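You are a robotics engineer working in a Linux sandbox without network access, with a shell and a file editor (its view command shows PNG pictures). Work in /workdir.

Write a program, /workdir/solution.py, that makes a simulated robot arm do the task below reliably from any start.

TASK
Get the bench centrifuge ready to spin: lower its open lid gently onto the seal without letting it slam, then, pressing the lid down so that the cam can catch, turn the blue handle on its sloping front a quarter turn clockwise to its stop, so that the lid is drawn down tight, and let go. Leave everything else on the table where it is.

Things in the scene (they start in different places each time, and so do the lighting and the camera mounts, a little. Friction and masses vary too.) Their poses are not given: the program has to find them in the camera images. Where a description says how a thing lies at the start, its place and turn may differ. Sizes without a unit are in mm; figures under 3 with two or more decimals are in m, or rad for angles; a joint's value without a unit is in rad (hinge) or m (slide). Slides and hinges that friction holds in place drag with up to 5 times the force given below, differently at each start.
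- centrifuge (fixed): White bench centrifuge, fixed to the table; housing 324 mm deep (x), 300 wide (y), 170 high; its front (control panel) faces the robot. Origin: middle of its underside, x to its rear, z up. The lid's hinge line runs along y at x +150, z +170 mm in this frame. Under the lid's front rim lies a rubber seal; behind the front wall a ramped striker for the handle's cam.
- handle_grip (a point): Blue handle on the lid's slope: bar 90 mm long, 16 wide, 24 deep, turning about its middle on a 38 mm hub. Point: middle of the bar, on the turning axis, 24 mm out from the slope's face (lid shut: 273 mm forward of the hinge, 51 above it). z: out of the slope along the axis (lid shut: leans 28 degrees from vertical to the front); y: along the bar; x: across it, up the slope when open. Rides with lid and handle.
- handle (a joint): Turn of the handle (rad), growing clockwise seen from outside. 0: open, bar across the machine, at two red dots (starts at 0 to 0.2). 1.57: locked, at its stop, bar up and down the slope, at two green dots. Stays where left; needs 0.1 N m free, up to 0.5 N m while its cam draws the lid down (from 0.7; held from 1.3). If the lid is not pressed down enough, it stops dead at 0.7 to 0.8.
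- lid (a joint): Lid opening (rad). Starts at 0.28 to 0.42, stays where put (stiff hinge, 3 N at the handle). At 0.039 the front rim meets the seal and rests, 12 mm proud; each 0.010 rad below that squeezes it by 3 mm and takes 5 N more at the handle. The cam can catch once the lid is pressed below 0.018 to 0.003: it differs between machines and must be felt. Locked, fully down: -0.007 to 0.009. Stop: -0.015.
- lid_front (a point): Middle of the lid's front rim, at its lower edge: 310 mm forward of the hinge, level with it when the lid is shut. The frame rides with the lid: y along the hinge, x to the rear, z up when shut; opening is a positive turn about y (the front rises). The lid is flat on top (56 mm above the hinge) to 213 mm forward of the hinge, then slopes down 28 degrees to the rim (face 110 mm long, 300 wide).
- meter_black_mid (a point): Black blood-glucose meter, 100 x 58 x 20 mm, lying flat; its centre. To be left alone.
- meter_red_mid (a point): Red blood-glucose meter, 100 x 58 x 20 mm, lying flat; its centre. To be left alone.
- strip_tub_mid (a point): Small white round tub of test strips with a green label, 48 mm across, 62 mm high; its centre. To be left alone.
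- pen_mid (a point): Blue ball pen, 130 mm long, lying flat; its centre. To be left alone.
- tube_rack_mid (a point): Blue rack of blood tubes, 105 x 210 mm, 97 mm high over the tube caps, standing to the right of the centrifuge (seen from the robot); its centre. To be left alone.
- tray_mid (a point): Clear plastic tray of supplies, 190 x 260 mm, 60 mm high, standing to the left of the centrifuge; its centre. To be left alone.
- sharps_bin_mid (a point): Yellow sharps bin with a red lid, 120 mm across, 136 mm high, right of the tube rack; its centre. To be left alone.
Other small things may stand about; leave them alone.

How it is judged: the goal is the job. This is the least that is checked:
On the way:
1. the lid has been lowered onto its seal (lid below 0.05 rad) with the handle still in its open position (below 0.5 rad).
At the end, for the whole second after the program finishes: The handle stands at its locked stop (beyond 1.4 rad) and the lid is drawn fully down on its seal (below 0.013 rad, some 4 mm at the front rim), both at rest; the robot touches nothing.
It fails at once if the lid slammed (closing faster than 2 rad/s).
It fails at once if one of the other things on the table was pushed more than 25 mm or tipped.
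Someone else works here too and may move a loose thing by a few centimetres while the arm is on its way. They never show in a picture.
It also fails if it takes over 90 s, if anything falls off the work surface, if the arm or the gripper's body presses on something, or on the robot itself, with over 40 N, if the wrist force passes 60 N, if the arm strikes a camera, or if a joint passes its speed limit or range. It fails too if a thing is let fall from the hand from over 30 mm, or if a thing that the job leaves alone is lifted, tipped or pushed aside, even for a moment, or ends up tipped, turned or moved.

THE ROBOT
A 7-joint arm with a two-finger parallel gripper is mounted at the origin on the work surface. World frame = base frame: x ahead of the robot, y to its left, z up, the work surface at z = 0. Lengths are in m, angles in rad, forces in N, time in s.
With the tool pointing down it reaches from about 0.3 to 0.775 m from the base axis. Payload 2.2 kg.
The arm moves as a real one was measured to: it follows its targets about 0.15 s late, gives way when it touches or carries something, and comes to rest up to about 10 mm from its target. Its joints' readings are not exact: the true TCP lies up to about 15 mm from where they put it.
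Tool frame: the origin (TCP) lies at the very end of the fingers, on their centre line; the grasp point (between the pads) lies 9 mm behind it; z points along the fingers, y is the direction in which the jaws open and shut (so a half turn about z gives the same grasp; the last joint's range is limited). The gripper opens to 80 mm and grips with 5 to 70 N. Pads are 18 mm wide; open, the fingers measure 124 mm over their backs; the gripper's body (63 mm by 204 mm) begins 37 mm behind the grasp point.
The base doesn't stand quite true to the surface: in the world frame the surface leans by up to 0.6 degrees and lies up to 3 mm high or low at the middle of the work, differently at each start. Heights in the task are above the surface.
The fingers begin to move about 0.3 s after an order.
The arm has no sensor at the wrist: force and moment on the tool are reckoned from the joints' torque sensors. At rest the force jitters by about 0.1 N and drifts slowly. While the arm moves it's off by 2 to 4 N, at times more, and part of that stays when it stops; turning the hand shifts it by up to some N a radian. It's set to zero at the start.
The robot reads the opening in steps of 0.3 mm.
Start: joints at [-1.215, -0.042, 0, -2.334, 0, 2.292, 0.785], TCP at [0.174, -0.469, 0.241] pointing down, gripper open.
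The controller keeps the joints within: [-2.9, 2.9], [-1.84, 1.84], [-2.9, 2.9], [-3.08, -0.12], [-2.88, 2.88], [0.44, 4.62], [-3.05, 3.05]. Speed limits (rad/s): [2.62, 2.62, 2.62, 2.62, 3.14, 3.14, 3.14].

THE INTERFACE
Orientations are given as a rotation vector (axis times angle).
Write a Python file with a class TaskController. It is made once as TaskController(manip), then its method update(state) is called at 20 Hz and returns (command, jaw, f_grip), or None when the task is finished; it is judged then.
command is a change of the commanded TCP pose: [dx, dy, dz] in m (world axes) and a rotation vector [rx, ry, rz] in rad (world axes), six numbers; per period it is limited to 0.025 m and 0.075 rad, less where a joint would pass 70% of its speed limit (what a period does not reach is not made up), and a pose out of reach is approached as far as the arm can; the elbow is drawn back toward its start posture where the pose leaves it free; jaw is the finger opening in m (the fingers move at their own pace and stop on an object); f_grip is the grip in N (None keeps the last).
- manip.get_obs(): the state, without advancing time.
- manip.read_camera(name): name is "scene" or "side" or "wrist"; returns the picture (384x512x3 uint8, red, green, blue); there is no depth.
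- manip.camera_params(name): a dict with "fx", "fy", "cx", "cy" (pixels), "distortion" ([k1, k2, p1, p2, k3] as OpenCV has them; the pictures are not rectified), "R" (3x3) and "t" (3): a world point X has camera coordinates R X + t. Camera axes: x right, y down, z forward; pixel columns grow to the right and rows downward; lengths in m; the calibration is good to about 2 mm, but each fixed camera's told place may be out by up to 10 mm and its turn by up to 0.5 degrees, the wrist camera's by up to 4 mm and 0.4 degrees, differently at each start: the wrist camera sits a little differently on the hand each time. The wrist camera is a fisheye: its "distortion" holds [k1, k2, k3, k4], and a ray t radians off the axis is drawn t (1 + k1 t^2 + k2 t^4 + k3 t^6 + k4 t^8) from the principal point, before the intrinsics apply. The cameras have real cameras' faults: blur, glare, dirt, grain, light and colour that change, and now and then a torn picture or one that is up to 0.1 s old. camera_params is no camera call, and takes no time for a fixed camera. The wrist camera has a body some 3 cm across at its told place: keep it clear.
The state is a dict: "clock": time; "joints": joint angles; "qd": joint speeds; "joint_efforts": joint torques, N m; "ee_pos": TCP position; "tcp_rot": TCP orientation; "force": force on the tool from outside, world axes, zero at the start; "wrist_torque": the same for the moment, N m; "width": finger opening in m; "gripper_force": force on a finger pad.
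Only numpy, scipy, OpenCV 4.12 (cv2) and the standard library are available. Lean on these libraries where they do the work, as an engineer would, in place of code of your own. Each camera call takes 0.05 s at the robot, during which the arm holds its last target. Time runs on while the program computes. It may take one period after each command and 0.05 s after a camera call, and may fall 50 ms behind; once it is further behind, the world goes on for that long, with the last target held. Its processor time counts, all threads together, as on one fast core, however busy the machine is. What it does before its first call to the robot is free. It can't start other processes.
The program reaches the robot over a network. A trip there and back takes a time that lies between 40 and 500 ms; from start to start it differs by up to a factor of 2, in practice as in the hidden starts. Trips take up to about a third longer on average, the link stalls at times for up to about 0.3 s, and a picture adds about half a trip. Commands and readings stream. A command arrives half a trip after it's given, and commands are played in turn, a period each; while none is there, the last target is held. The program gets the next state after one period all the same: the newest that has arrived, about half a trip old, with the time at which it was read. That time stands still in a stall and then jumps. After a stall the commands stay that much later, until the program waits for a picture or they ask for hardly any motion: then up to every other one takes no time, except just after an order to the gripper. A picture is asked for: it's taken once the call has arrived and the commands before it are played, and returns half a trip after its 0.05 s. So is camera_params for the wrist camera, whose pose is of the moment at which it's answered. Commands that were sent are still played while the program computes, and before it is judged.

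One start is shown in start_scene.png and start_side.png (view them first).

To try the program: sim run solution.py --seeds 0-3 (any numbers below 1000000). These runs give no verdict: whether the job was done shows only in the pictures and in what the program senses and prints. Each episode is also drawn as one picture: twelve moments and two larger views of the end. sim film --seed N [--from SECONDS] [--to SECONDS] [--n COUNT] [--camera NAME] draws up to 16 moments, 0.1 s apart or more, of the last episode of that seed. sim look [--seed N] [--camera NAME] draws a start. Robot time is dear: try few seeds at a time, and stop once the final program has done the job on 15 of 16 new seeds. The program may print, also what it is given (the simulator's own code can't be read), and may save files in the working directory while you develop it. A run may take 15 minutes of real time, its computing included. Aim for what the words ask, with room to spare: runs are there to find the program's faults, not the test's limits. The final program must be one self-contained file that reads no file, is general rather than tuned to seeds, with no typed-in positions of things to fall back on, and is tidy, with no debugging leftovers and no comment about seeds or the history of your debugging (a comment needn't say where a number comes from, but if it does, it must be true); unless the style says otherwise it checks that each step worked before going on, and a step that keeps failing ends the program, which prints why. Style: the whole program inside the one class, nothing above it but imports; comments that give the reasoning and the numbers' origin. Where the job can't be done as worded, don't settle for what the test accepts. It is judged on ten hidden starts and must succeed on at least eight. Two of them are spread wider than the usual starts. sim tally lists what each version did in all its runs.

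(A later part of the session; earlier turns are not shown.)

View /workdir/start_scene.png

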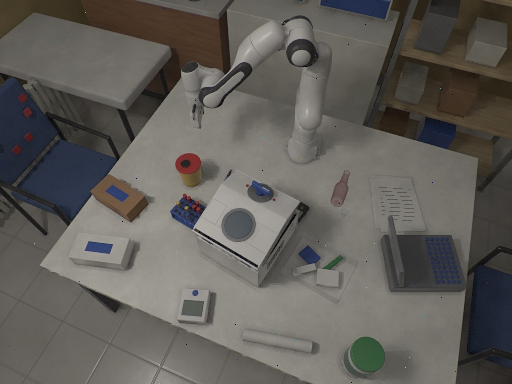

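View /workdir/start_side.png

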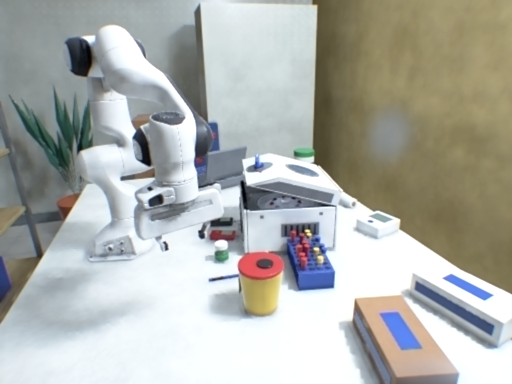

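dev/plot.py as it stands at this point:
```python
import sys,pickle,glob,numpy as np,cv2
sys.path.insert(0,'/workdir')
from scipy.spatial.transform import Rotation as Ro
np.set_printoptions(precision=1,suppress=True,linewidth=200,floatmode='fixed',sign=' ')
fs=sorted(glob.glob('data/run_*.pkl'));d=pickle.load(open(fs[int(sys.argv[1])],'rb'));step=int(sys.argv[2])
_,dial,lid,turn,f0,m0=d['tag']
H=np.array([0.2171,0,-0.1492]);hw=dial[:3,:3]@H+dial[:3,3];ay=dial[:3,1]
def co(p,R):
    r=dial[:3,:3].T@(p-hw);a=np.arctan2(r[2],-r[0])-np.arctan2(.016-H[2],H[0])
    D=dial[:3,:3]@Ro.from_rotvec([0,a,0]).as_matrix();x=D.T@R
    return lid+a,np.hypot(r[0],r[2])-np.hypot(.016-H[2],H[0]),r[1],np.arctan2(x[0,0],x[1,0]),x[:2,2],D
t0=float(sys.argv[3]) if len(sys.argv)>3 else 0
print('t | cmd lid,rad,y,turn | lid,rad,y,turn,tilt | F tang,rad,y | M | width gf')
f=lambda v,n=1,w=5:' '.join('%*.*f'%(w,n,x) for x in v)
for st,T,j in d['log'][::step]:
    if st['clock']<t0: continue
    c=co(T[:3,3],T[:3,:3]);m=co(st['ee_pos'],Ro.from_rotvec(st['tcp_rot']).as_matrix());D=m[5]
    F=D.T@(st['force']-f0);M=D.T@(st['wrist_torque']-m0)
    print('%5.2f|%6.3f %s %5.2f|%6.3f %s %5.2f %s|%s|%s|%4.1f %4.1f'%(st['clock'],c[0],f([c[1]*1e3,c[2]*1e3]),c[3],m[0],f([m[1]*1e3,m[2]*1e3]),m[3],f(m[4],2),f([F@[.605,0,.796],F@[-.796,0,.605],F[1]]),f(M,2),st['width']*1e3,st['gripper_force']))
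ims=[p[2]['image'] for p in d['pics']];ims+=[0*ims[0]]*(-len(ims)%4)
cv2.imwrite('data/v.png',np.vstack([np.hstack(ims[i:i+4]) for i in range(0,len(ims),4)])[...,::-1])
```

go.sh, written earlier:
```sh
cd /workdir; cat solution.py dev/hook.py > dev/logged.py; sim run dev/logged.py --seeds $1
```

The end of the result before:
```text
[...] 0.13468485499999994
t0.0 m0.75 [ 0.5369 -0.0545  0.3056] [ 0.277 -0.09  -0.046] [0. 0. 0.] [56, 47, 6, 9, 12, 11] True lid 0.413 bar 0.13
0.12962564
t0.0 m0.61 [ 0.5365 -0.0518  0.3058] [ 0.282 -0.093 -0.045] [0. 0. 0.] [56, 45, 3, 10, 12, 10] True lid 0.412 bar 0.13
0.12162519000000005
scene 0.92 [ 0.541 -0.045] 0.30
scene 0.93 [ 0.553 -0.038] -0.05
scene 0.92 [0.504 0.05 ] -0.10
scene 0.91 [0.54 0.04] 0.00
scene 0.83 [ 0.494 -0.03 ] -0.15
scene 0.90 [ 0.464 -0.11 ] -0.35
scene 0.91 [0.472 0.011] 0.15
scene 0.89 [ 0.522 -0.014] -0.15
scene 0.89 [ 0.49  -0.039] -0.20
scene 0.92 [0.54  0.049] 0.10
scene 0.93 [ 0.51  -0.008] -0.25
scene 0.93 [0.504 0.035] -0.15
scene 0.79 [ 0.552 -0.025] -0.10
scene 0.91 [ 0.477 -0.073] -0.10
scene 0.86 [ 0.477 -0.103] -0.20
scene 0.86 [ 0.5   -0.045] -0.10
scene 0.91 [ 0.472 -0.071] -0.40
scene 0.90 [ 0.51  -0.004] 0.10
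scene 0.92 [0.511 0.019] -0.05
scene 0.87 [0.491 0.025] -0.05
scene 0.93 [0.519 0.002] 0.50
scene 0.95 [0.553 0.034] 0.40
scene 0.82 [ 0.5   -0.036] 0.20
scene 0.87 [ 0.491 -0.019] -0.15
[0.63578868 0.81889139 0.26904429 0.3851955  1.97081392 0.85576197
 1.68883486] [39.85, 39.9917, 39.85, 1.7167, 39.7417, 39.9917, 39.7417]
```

```bash
cd /workdir; sh dev/go.sh 11,26,22 || true; cat > dev/j.py <<'E'
import sys,pickle,glob,numpy as np
np.set_printoptions(precision=2,suppress=True,linewidth=200)
for f in sorted(glob.glob('data/run_*.pkl'))[-int(sys.argv[1]):]:
    L=pickle.load(open(f,'rb'))['log'];q=np.array([x[0]['joints'] for x in L]);qd=np.abs([x[0]['qd'] for x in L])
    print(q.min(0),q.max(0),qd.max(0),'%.1f'%L[qd.max(1).argmax()][0]['clock'])
E
python3 dev/j.py 4
```

```text
seed 11: ran (41.84 s, 0.89 s of it while the program computed)
  peaks (forces smoothed over 0.04 s; joint_speed as a share of its limit): {'wrist_N': 29.76, 'joint_speed': 0.23}
  printed:
    scene 0.87 [0.466 0.017] -0.05
    t6.0 m0.85 [0.4786 0.0074 0.3082] [-0.03  -0.067 -0.045] [0. 0. 0.] [60, 16, 12, 12, 12, 12] True lid 0.430 bar 0.09
    t10.4 m0.87 [0.4839 0.0088 0.3084] [-0.027 -0.098 -0.042] [-1.7 -5.4 -1.3] [56, 42, 5, 10, 12, 10] True lid 0.415 bar 0.06
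    t12.3 m0.65 [0.4823 0.0116 0.3077] [-0.021 -0.097 -0.039] [-1.7 -5.4 -1.3] [57, 39, 4, 12, 12, 11] True lid 0.414 bar 0.10
    t26.8 pressed lid -0.016 push 20.6 aside 5.9 drag 1.5 w 15.8
    t34.1 turned 1.65 lid -0.023 push 25.0 aside 9.3 Mz -1.68 w 16.3
    t39.8 m0.78 [0.4498 0.0184 0.2033] [ 0.001 -0.49  -0.051] [-1.7 -5.4 -1.3] [60, 26, 12, 0, 12, 12] True lid 0.006 bar 1.58
    Locked: the handle is seen at 1.58 rad.
seed 26: ran (39.68 s, 0.9 s of it while the program computed)
  peaks (forces smoothed over 0.04 s; joint_speed as a share of its limit): {'wrist_N': 26.56, 'joint_speed': 0.24}
  printed:
    scene 0.91 [ 0.47  -0.104] -0.05
    t5.4 m0.71 [ 0.4651 -0.1192  0.2966] [-0.122 -0.125 -0.036] [0. 0. 0.] [58, 24, 12, 12, 12, 12] True lid 0.375 bar 0.03
    t9.6 m0.85 [ 0.4706 -0.1211  0.2965] [-0.122 -0.142 -0.046] [ 1.7 -5.5 -1.3] [58, 39, 4, 10, 12, 11] True lid 0.367 bar 0.05
    t11.5 m0.67 [ 0.4705 -0.1168  0.2959] [-0.119 -0.144 -0.046] [ 1.7 -5.5 -1.3] [56, 48, 0, 12, 12, 11] True lid 0.365 bar 0.04
    t24.5 pressed lid 0.003 push 21.4 aside 4.4 drag 2.2 w 15.8
    t32.0 turned 1.65 lid -0.005 push 24.2 aside 9.8 Mz -2.01 w 16.6
    t37.7 m0.77 [ 0.4454 -0.1097  0.2082] [-0.102 -0.478 -0.046] [ 1.7 -5.5 -1.3] [60, 24, 12, 0, 12, 11] True lid 0.022 bar 1.59
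    Locked: the handle is seen at 1.59 rad.
seed 22: ran (41.5 s, 0.85 s of it while the program computed)
  peaks (forces smoothed over 0.04 s; joint_speed as a share of its limit): {'wrist_N': 29.24, 'joint_speed': 0.24}
  printed:
    scene 0.93 [ 0.474 -0.067] -0.15
    t5.6 m0.88 [ 0.4813 -0.0859  0.2778] [-0.165 -0.205 -0.036] [0. 0. 0.] [57, 18, 12, 11, 12, 12] True lid 0.296 bar 0.12
    t10.4 m0.89 [ 0.4849 -0.0861  0.2781] [-0.168 -0.216 -0.04 ] [-0.2 -3.5 -1.1] [57, 50, 8, 10, 12, 12] True lid 0.291 bar 0.11
    t12.8 m0.71 [ 0.4838 -0.0809  0.2779] [-0.161 -0.218 -0.04 ] [-0.2 -3.5 -1.1] [57, 49, 6, 12, 12, 10] True lid 0.289 bar 0.12
    t25.3 pressed lid -0.006 push 21.2 aside 7.1 drag 2.0 w 15.8
    t33.4 turned 1.66 lid -0.021 push 24.1 aside 13.2 Mz -1.67 w 16.6
    t39.2 m0.89 [ 0.4674 -0.0735  0.2076] [-0.148 -0.485 -0.042] [-0.2 -3.5 -1.1] [60, 24, 12, 0, 12, 11] True lid 0.017 bar 1.57
    Locked: the handle is seen at 1.57 rad.
seed 11 drawn, picture: /workdir/pics/film_6_11.png
seed 22 drawn, picture: /workdir/pics/film_6_22.png
seed 26 drawn, picture: /workdir/pics/film_6_26.png
3 run
[-1.22 -0.52 -0.16 -2.71 -0.01  1.75 -2.38] [ 0.15 -0.04  0.29 -1.95  1.52  3.04  0.79] [0.64 0.82 0.27 0.39 1.97 0.86 1.69] 39.7
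[-1.22 -0.71 -0.07 -2.92 -0.04  1.76 -0.94] [-0.16 -0.04  0.28 -1.95  0.44  3.16  0.79] [0.4  0.53 0.15 0.39 0.14 0.56 0.75] 8.0
[-1.22 -0.77 -0.05 -2.95 -0.31  1.75 -0.65] [ 0.11 -0.04  0.61 -1.95  0.29  3.19  0.83] [0.47 0.52 0.33 0.39 0.17 0.61 0.74] 8.7
[-1.22 -0.65 -0.05 -2.88 -0.31  1.75 -0.74] [-0.08 -0.04  0.55 -1.95  0.14  3.17  1.03] [0.52 0.51 0.47 0.42 0.15 0.62 0.75] 9.0
```

View /workdir/pics/film_6_22.png

```bash
cd /workdir; python3 dev/plot.py -1 10 15; (cat solution.py dev/hook.py; echo "TaskController.PRESSES=(6.0,20.0,25.0)") > dev/weak.py; sim run dev/weak.py --seeds 27; python3 dev/plot.py -1 10 22
```

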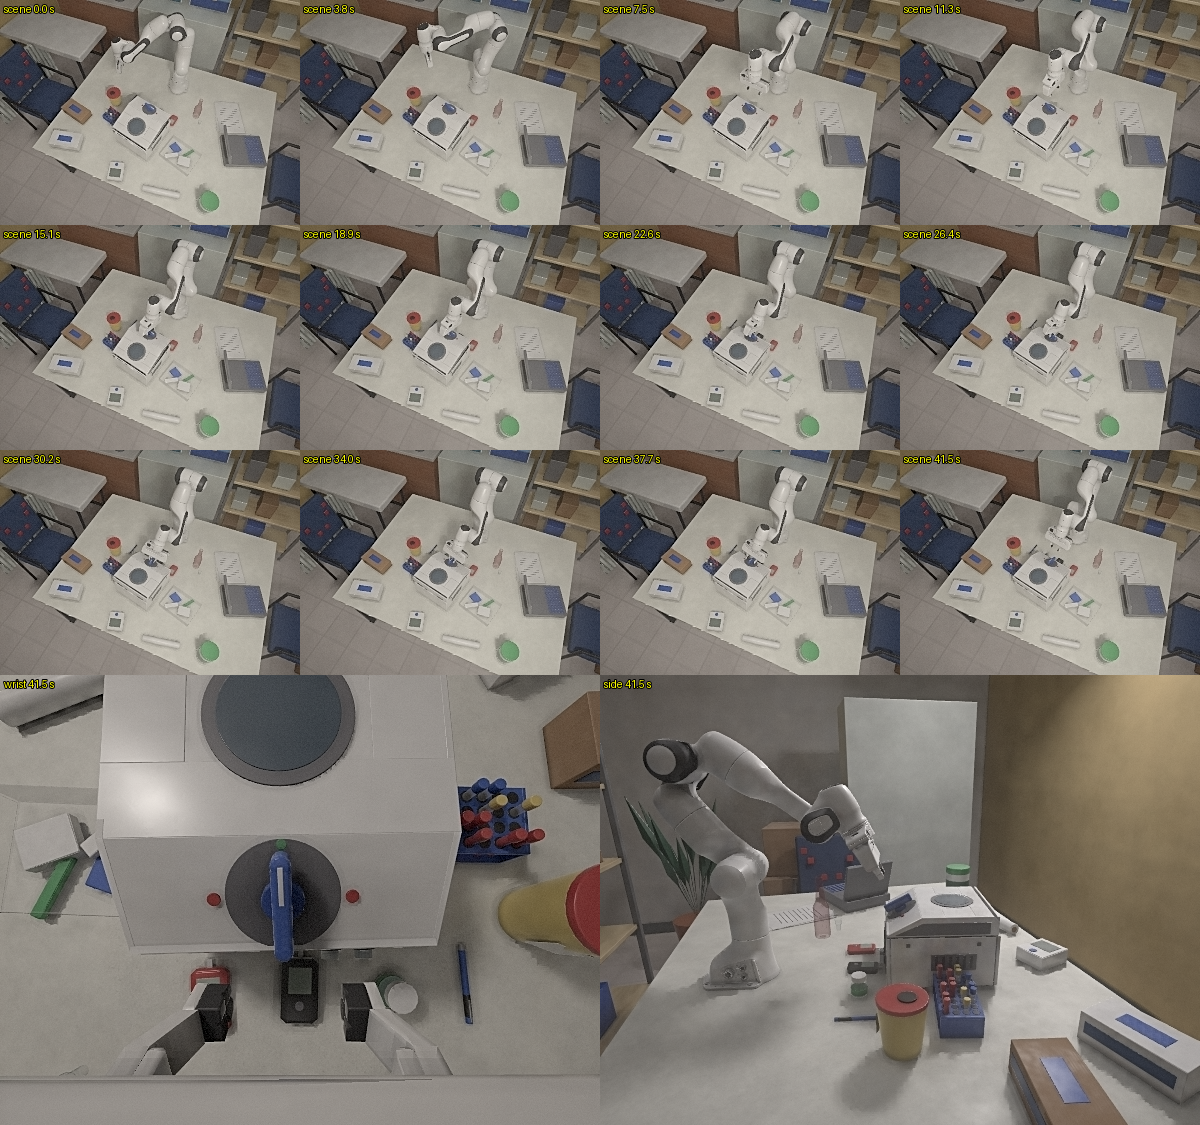

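```text
t | cmd lid,rad,y,turn | lid,rad,y,turn,tilt | F tang,rad,y | M | width gf
15.07| 0.312   4.9  -0.0  0.12| 0.306   6.6   1.3  0.11 -0.00  0.02|  0.0   0.5  -1.5|-0.07  0.15  0.25|49.9  0.0
15.88| 0.295  -1.5  -1.2  0.13| 0.307   6.4   1.1  0.11 -0.00  0.02|  0.1   0.6  -1.3|-0.06  0.11  0.21|49.9  0.0
16.37| 0.295  -1.5  -1.2  0.13| 0.292   1.9   0.4  0.12 -0.00  0.00|  0.3  -0.7  -0.3|-0.05 -0.08 -0.06|49.9  0.0
17.20| 0.295  -1.5  -1.2  0.13| 0.290   0.6   0.2  0.12  0.00  0.00| -0.0   0.0   0.1| 0.02  0.05  0.01|49.9  0.0
17.69| 0.295  -1.5  -1.2  0.13| 0.290   0.6   0.1  0.12  0.00  0.00|  0.0   0.0   0.2| 0.03  0.04  0.02|26.9  0.0
18.14| 0.260  -1.4  -0.8  0.13| 0.290   0.6   0.1  0.12  0.00  0.00| -0.5   0.0   0.2| 0.03  0.05  0.03|15.8 59.9
18.70| 0.222  -0.4  -0.4  0.13| 0.259   0.5   0.9  0.12 -0.01  0.00|  3.3   7.1   0.3| 0.17  0.75 -0.20|15.8 60.0
19.19| 0.185   0.8   0.0  0.13| 0.220   0.7   2.0  0.12 -0.01 -0.00|  2.9   7.0   1.0| 0.33  0.69 -0.04|15.8 60.0
19.66| 0.147   2.0   0.6  0.13| 0.188   0.8   3.0  0.12 -0.01 -0.00|  2.7   6.4   1.4| 0.50  0.63  0.01|15.8 60.0
20.19| 0.110   2.8   1.2  0.13| 0.150   1.0   4.2  0.12 -0.00 -0.00|  1.0   1.4   0.5| 0.50  0.11  0.26|15.8 59.9
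20.71| 0.072   2.3   1.9  0.13| 0.116   1.3   5.3  0.12  0.01 -0.00|  0.9  -5.4   2.7| 0.98 -0.51 -0.09|15.8 59.9
21.18| 0.034   1.7   2.7  0.13| 0.079   1.5   6.5  0.12  0.01 -0.01|  1.3  -4.6   2.6| 1.25 -0.31 -0.12|15.8 59.9
21.68|-0.003   1.3   3.6  0.13| 0.042   1.6   7.6  0.12  0.00 -0.01|  3.1  -1.0   3.9| 1.66  0.08 -0.15|15.8 59.9
22.18|-0.035   1.4   4.5  0.13| 0.028   1.8   8.1  0.12  0.00 -0.01|  8.2   1.6   3.5| 1.65 -0.04 -0.15|15.8 60.0
22.71|-0.055   2.1   5.3  0.13| 0.015   2.0   8.4  0.12  0.00 -0.02| 13.5   5.3   3.4| 1.70 -0.00 -0.12|15.8 60.0
23.18|-0.068   3.2   6.0  0.13| 0.007   2.1   8.6  0.12  0.01 -0.03| 16.5   7.2   2.9| 1.58 -0.05 -0.04|15.8 60.0
23.72|-0.076   4.4   6.6  0.13| 0.002   2.2   8.7  0.12  0.01 -0.03| 19.0   8.1   2.8| 1.56 -0.10  0.00|15.8 60.1
24.22|-0.080   5.7   7.2  0.13|-0.001   2.3   8.8  0.12  0.01 -0.03| 20.2   8.1   2.6| 1.48 -0.26  0.02|15.8 60.1
24.68|-0.084   6.8   7.7  0.13|-0.003   2.3   8.9  0.12  0.01 -0.03| 20.8   6.9   2.5| 1.50 -0.40 -0.03|15.8 60.1
25.22|-0.087   7.9   8.2  0.13|-0.004   2.4   9.0  0.12  0.01 -0.03| 21.3   6.3   1.9| 1.44 -0.54  0.02|15.8 60.1
25.64|-0.087   8.0   8.3  0.29|-0.005   2.4   9.0  0.12  0.01 -0.03| 21.5   5.5   1.9| 1.41 -0.68 -0.01|15.8 60.2
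26.19|-0.087   8.0   8.3  0.46|-0.008   2.6   9.1  0.21  0.01 -0.03| 23.3   6.4   1.3| 1.41 -0.58  0.02|15.8 60.3
26.72|-0.087   8.0   8.3  0.64|-0.012   2.7   9.4  0.39  0.00 -0.03| 25.3   9.4   0.6| 1.30 -0.38 -0.06|15.8 60.4
27.22|-0.087   8.0   8.3  0.81|-0.015   2.8   9.6  0.56 -0.00 -0.03| 25.4  12.0   0.2| 1.09 -0.12  0.10|15.8 60.5
27.72|-0.087   8.0   8.3  0.91|-0.017   2.9   9.9  0.74 -0.00 -0.03| 26.2  12.3   0.7| 1.22 -0.13 -0.03|15.8 60.6
28.14|-0.087   8.0   8.3  1.02|-0.017   3.0  10.1  0.87 -0.00 -0.03| 25.8  12.6   0.2| 1.26 -0.05  0.02|15.8 60.8
28.68|-0.087   8.0   8.3  1.10|-0.018   3.1  10.3  0.95 -0.01 -0.03| 26.4  12.6  -0.4| 1.30 -0.10 -0.05|15.8 60.9
29.22|-0.087   8.0   8.3  1.28|-0.018   3.1  10.4  1.04 -0.01 -0.03| 26.6  13.3  -0.5| 1.45 -0.09 -0.01|15.8 61.0
29.70|-0.087   8.0   8.3  1.45|-0.018   3.2  10.7  1.19 -0.01 -0.03| 25.5  13.2  -0.7| 1.26  0.00  0.01|15.8 61.2
30.19|-0.087   8.0   8.3  1.63|-0.018   3.1  11.1  1.37 -0.01 -0.03| 26.1  12.5   0.5| 1.50 -0.27 -0.00|15.8 61.1
30.69|-0.087   8.0   8.3  1.73|-0.018   3.0  11.4  1.54 -0.01 -0.03| 26.2  12.5   0.7| 1.60 -0.50  0.06|15.8 61.0
31.18|-0.087   8.0   8.3  1.76|-0.018   2.9  11.3  1.63 -0.00 -0.03| 24.8  10.3  -0.7| 0.92 -0.56  1.50|16.1 63.1
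31.67|-0.087   8.0   8.3  1.76|-0.018   3.0  11.3  1.66 -0.00 -0.03| 24.2  11.3  -0.6| 0.82 -0.42  1.74|16.3 64.6
32.22|-0.087   8.0   8.3  1.76|-0.018   3.1  11.3  1.67 -0.00 -0.03| 23.7  11.7  -2.2| 0.45 -0.35  1.75|16.6 64.9
32.70|-0.087   8.0   8.3  1.76|-0.018   3.1  11.3  1.67 -0.00 -0.03| 23.8  12.1  -2.0| 0.56 -0.33  1.72|16.6 65.0
33.21|-0.087   8.0   8.3  1.76|-0.018   3.1  11.3  1.67 -0.00 -0.03| 24.2  12.4  -1.3| 0.72 -0.31  1.66|16.6 65.0
33.71|-0.063   6.1   9.3  1.73|-0.019   3.2  11.3  1.67 -0.00 -0.04| 24.4  13.2  -0.5| 0.92 -0.20  1.66|16.6 65.0
34.20|-0.040   4.5  10.3  1.70|-0.018   3.2  11.3  1.66 -0.00 -0.04| 20.1  10.8  -0.2| 1.02 -0.17  1.46|16.3 63.6
34.71|-0.026   3.8  10.8  1.67|-0.010   3.0  11.3  1.64  0.01 -0.04| 15.3  12.3  -1.1| 0.71  0.84  1.18|16.3 62.1
35.21|-0.016   3.4  11.1  1.65|-0.006   3.1  11.3  1.62  0.02 -0.04| 12.4  10.5  -1.3| 0.63  1.06  0.96|16.1 61.4
35.69|-0.010   3.2  11.2  1.63|-0.002   3.0  11.2  1.61  0.02 -0.04| 10.1   7.8  -1.3| 0.56  0.82  0.76|16.1 60.8
36.22|-0.008   3.2  11.2  1.63|-0.000   3.0  11.2  1.60  0.03 -0.04|  7.9   6.5  -1.1| 0.57  0.90  0.64|16.1 60.5
36.67|-0.008   3.2  11.2  1.63| 0.000   3.1  11.2  1.60  0.03 -0.04|  2.4  -0.3  -3.3|-0.45  0.19  0.48|16.6 18.4
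37.22| 0.017   8.7  11.5  1.63|-0.002   4.3   0.4  1.62  0.02 -0.05|  7.5   5.1  -7.0|-1.23  0.22  0.19|49.9  4.4
37.71| 0.118  36.0  13.1  1.63|-0.001   4.2   3.1  1.62  0.02 -0.05| -0.6  -0.0  -2.4|-0.12  0.27  0.04|49.9  0.0
38.21| 0.207  62.9   7.4  1.60| 0.098  20.9  12.8  1.63  0.13 -0.04| -0.9  -0.6  -2.3|-0.30  0.44 -0.06|49.9  0.0
38.71| 0.259  82.3   3.4  1.58| 0.166  42.3   6.3  1.61  0.19 -0.04| -2.4  -0.6  -2.3|-0.31  0.59  0.11|49.9  0.0
39.22| 0.259  82.3   3.4  1.58| 0.262  77.0   0.7  1.59  0.27 -0.02| -1.6  -2.0  -2.0|-0.46  0.59 -0.10|49.9  0.0
seed 27: ran (41.22 s, 0.67 s of it while the program computed)
  peaks (forces smoothed over 0.04 s; joint_speed as a share of its limit): {'wrist_N': 22.49, 'joint_speed': 0.24}
  printed:
    scene 0.89 [ 0.47  -0.127] -0.15
    t5.3 m0.86 [ 0.4578 -0.1508  0.2896] [-0.173 -0.158 -0.028] [0. 0. 0.] [56, 26, 12, 11, 12, 12] True lid 0.344 bar 0.21
    t9.5 m0.88 [ 0.4598 -0.1487  0.2903] [-0.173 -0.187 -0.033] [-2.3 -1.6 -0.6] [56, 46, 9, 11, 12, 8] True lid 0.331 bar 0.20
    t11.6 m0.68 [ 0.459  -0.1439  0.2895] [-0.168 -0.189 -0.034] [-2.3 -1.6 -0.6] [55, 50, 9, 12, 12, 9] True lid 0.329 bar 0.20
    t29.4 pressed lid 0.035 push 7.8 aside 1.4 drag 2.6 w 15.8
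    Giving up: the bar slipped in the fingers
seed 27 drawn, picture: /workdir/pics/film_7_27.png
1 run
t | cmd lid,rad,y,turn | lid,rad,y,turn,tilt | F tang,rad,y | M | width gf
22.00| 0.168   4.5   1.5  0.21| 0.177   0.1   4.8  0.20 -0.00 -0.01|  2.2   0.0   2.2| 1.22 -0.83 -0.00|15.8 59.8
22.53| 0.156   4.4   2.0  0.21| 0.165   0.2   5.2  0.20 -0.00 -0.01|  2.3  -2.0   1.8| 1.23 -1.09 -0.04|15.8 59.8
23.03| 0.142   4.0   2.4  0.21| 0.156   0.2   5.6  0.20  0.00 -0.01|  0.7  -5.0   2.2| 1.32 -1.26  0.01|15.8 59.8
23.55| 0.127   3.0   2.9  0.21| 0.146   0.3   6.0  0.20  0.01 -0.02|  0.9  -9.0   3.1| 1.55 -1.71  0.02|15.8 59.9
24.05| 0.111   1.8   3.5  0.21| 0.131   0.2   6.4  0.20  0.01 -0.02|  0.5  -7.0   2.6| 1.47 -1.40  0.11|15.8 59.9
24.56| 0.097   1.0   4.0  0.21| 0.114   0.2   6.9  0.20  0.01 -0.02|  0.8  -5.9   2.4| 1.49 -1.30  0.12|15.8 59.9
25.05| 0.083   0.3   4.5  0.21| 0.100   0.2   7.3  0.20  0.01 -0.02|  2.2  -4.7   3.6| 1.71 -1.29  0.12|15.8 59.9
25.56| 0.071  -0.2   5.2  0.21| 0.086   0.1   7.7  0.20  0.00 -0.02|  2.7  -3.7   3.4| 1.65 -1.17  0.12|15.8 60.0
26.06| 0.059  -0.6   5.7  0.21| 0.074   0.1   8.1  0.21  0.00 -0.02|  2.2  -3.2   1.4| 1.29 -1.05  0.12|15.8 60.0
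26.55| 0.047  -0.9   6.0  0.21| 0.062   0.1   8.4  0.21  0.00 -0.02|  2.0  -1.5   0.8| 1.16 -0.78  0.13|15.8 60.0
27.04| 0.034  -1.1   6.2  0.21| 0.050   0.0   8.8  0.21  0.00 -0.02|  2.7  -1.5   0.8| 1.15 -0.76  0.13|15.8 60.0
27.52| 0.025  -1.1   6.5  0.21| 0.045   0.0   9.0  0.21  0.01 -0.02|  4.8  -0.5   1.3| 1.21 -0.79  0.15|15.8 60.0
28.05| 0.019  -1.1   6.7  0.21| 0.042   0.0   9.1  0.21  0.01 -0.02|  5.8   0.3   1.2| 1.26 -0.80  0.14|15.8 60.0
28.54| 0.015  -1.0   7.0  0.21| 0.040   0.1   9.2  0.21  0.01 -0.02|  6.7   0.7   1.0| 1.20 -0.80  0.15|15.8 60.0
29.04| 0.011  -0.8   7.2  0.21| 0.038   0.1   9.3  0.21  0.01 -0.02|  7.2   0.9   0.6| 1.15 -0.81  0.14|15.8 60.0
29.56| 0.009  -0.7   7.3  0.28| 0.037   0.1   9.3  0.21  0.01 -0.02|  8.0   0.7   0.5| 1.06 -0.91  0.15|15.8 60.0
30.03| 0.009  -0.7   7.3  0.46| 0.036   0.1   9.2  0.24  0.01 -0.02|  8.7   0.7   2.2| 1.38 -1.00  0.17|15.8 60.0
30.55| 0.009  -0.7   7.3  0.63| 0.035   0.2   9.4  0.41  0.01 -0.01|  8.2   0.4  -0.8| 0.54 -0.85  0.18|15.8 60.1
31.05| 0.009  -0.7   7.3  0.81| 0.034   0.4   9.5  0.58  0.01 -0.01|  7.4  -0.9  -0.8| 0.54 -0.94  0.19|15.8 60.1
31.55| 0.009  -0.7   7.3  0.91| 0.033   0.5   9.6  0.76  0.01 -0.01|  8.0  -1.0  -1.6| 0.29 -0.96  0.52|15.8 60.3
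32.05| 0.009  -0.7   7.3  0.98| 0.034   0.5   9.3  0.83  0.01 -0.02|  9.1   1.6  -2.1|-0.15 -0.80  1.65|15.8 62.2
32.55| 0.009  -0.7   7.3  1.03| 0.034   0.5   9.1  0.88  0.01 -0.02| 12.1   8.5  -1.8|-0.24 -0.08  1.90|16.3 64.7
32.92| 0.009  -0.7   7.3  1.06| 0.034   0.5   9.1  0.91  0.01 -0.02| 11.1   7.1  -1.9|-0.26 -0.18  2.12|16.6 67.2
33.56| 0.009  -0.7   7.3  1.11| 0.034   0.6   8.9  0.95  0.01 -0.02| 12.4   9.7  -0.7|-0.05  0.11  2.06|17.1 68.3
34.03| 0.009  -0.7   7.3  1.25| 0.034   0.6   8.8  0.98  0.01 -0.02| 12.5   8.6  -0.9|-0.08 -0.23  2.09|17.6 69.8
34.51| 0.009  -0.7   7.3  1.43| 0.034   0.6   8.7  1.07  0.01 -0.02| 14.2   9.5   0.8| 0.14 -0.11  2.52|18.8 77.1
35.04| 0.009  -0.7   7.3  1.60| 0.034   0.8   8.4  1.22  0.01 -0.02| 10.9   4.4  -2.9|-0.70 -0.55  3.39|21.3 94.1
35.55| 0.020  -0.2   7.7  1.52| 0.038   0.5   8.4  1.36  0.02 -0.02| 13.0   7.9  -2.9|-0.67 -0.24  4.73|23.6 121.7
36.05| 0.032   0.1   8.0  1.45| 0.046   0.5   8.3  1.37  0.03 -0.03| 11.6   6.8  -3.3|-0.68 -0.19  4.12|23.8 110.1
36.55| 0.039   0.3   8.2  1.40| 0.046   0.4   8.6  1.34  0.03 -0.03|  9.8   7.2  -1.6|-0.01  0.01  3.16|23.6 93.0
37.05| 0.043   0.4   8.5  1.36| 0.046   0.4   8.7  1.31  0.03 -0.03|  8.1   6.5  -2.0| 0.08  0.07  2.55|23.3 82.8
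37.53| 0.044   0.4   8.7  1.33| 0.046   0.4   9.0  1.29  0.03 -0.03|  6.7   6.2  -2.8| 0.28  0.04  2.23|23.3 77.5
38.04| 0.045   0.4   8.7  1.32| 0.046   0.4   9.0  1.27  0.03 -0.03|  7.0   5.9  -2.9| 0.33 -0.03  1.81|23.1 70.8
38.55| 0.045   0.4   8.7  1.32| 0.047   0.3   9.2  1.27  0.03 -0.03|  1.9  -3.5  -2.3|-0.32 -0.92  0.04|28.1  1.6
39.01| 0.105  15.1   9.4  1.32| 0.044   0.7   6.9  1.31  0.03 -0.03|  1.5  -3.4  -1.7|-0.17 -0.87 -0.03|49.9  0.0
```

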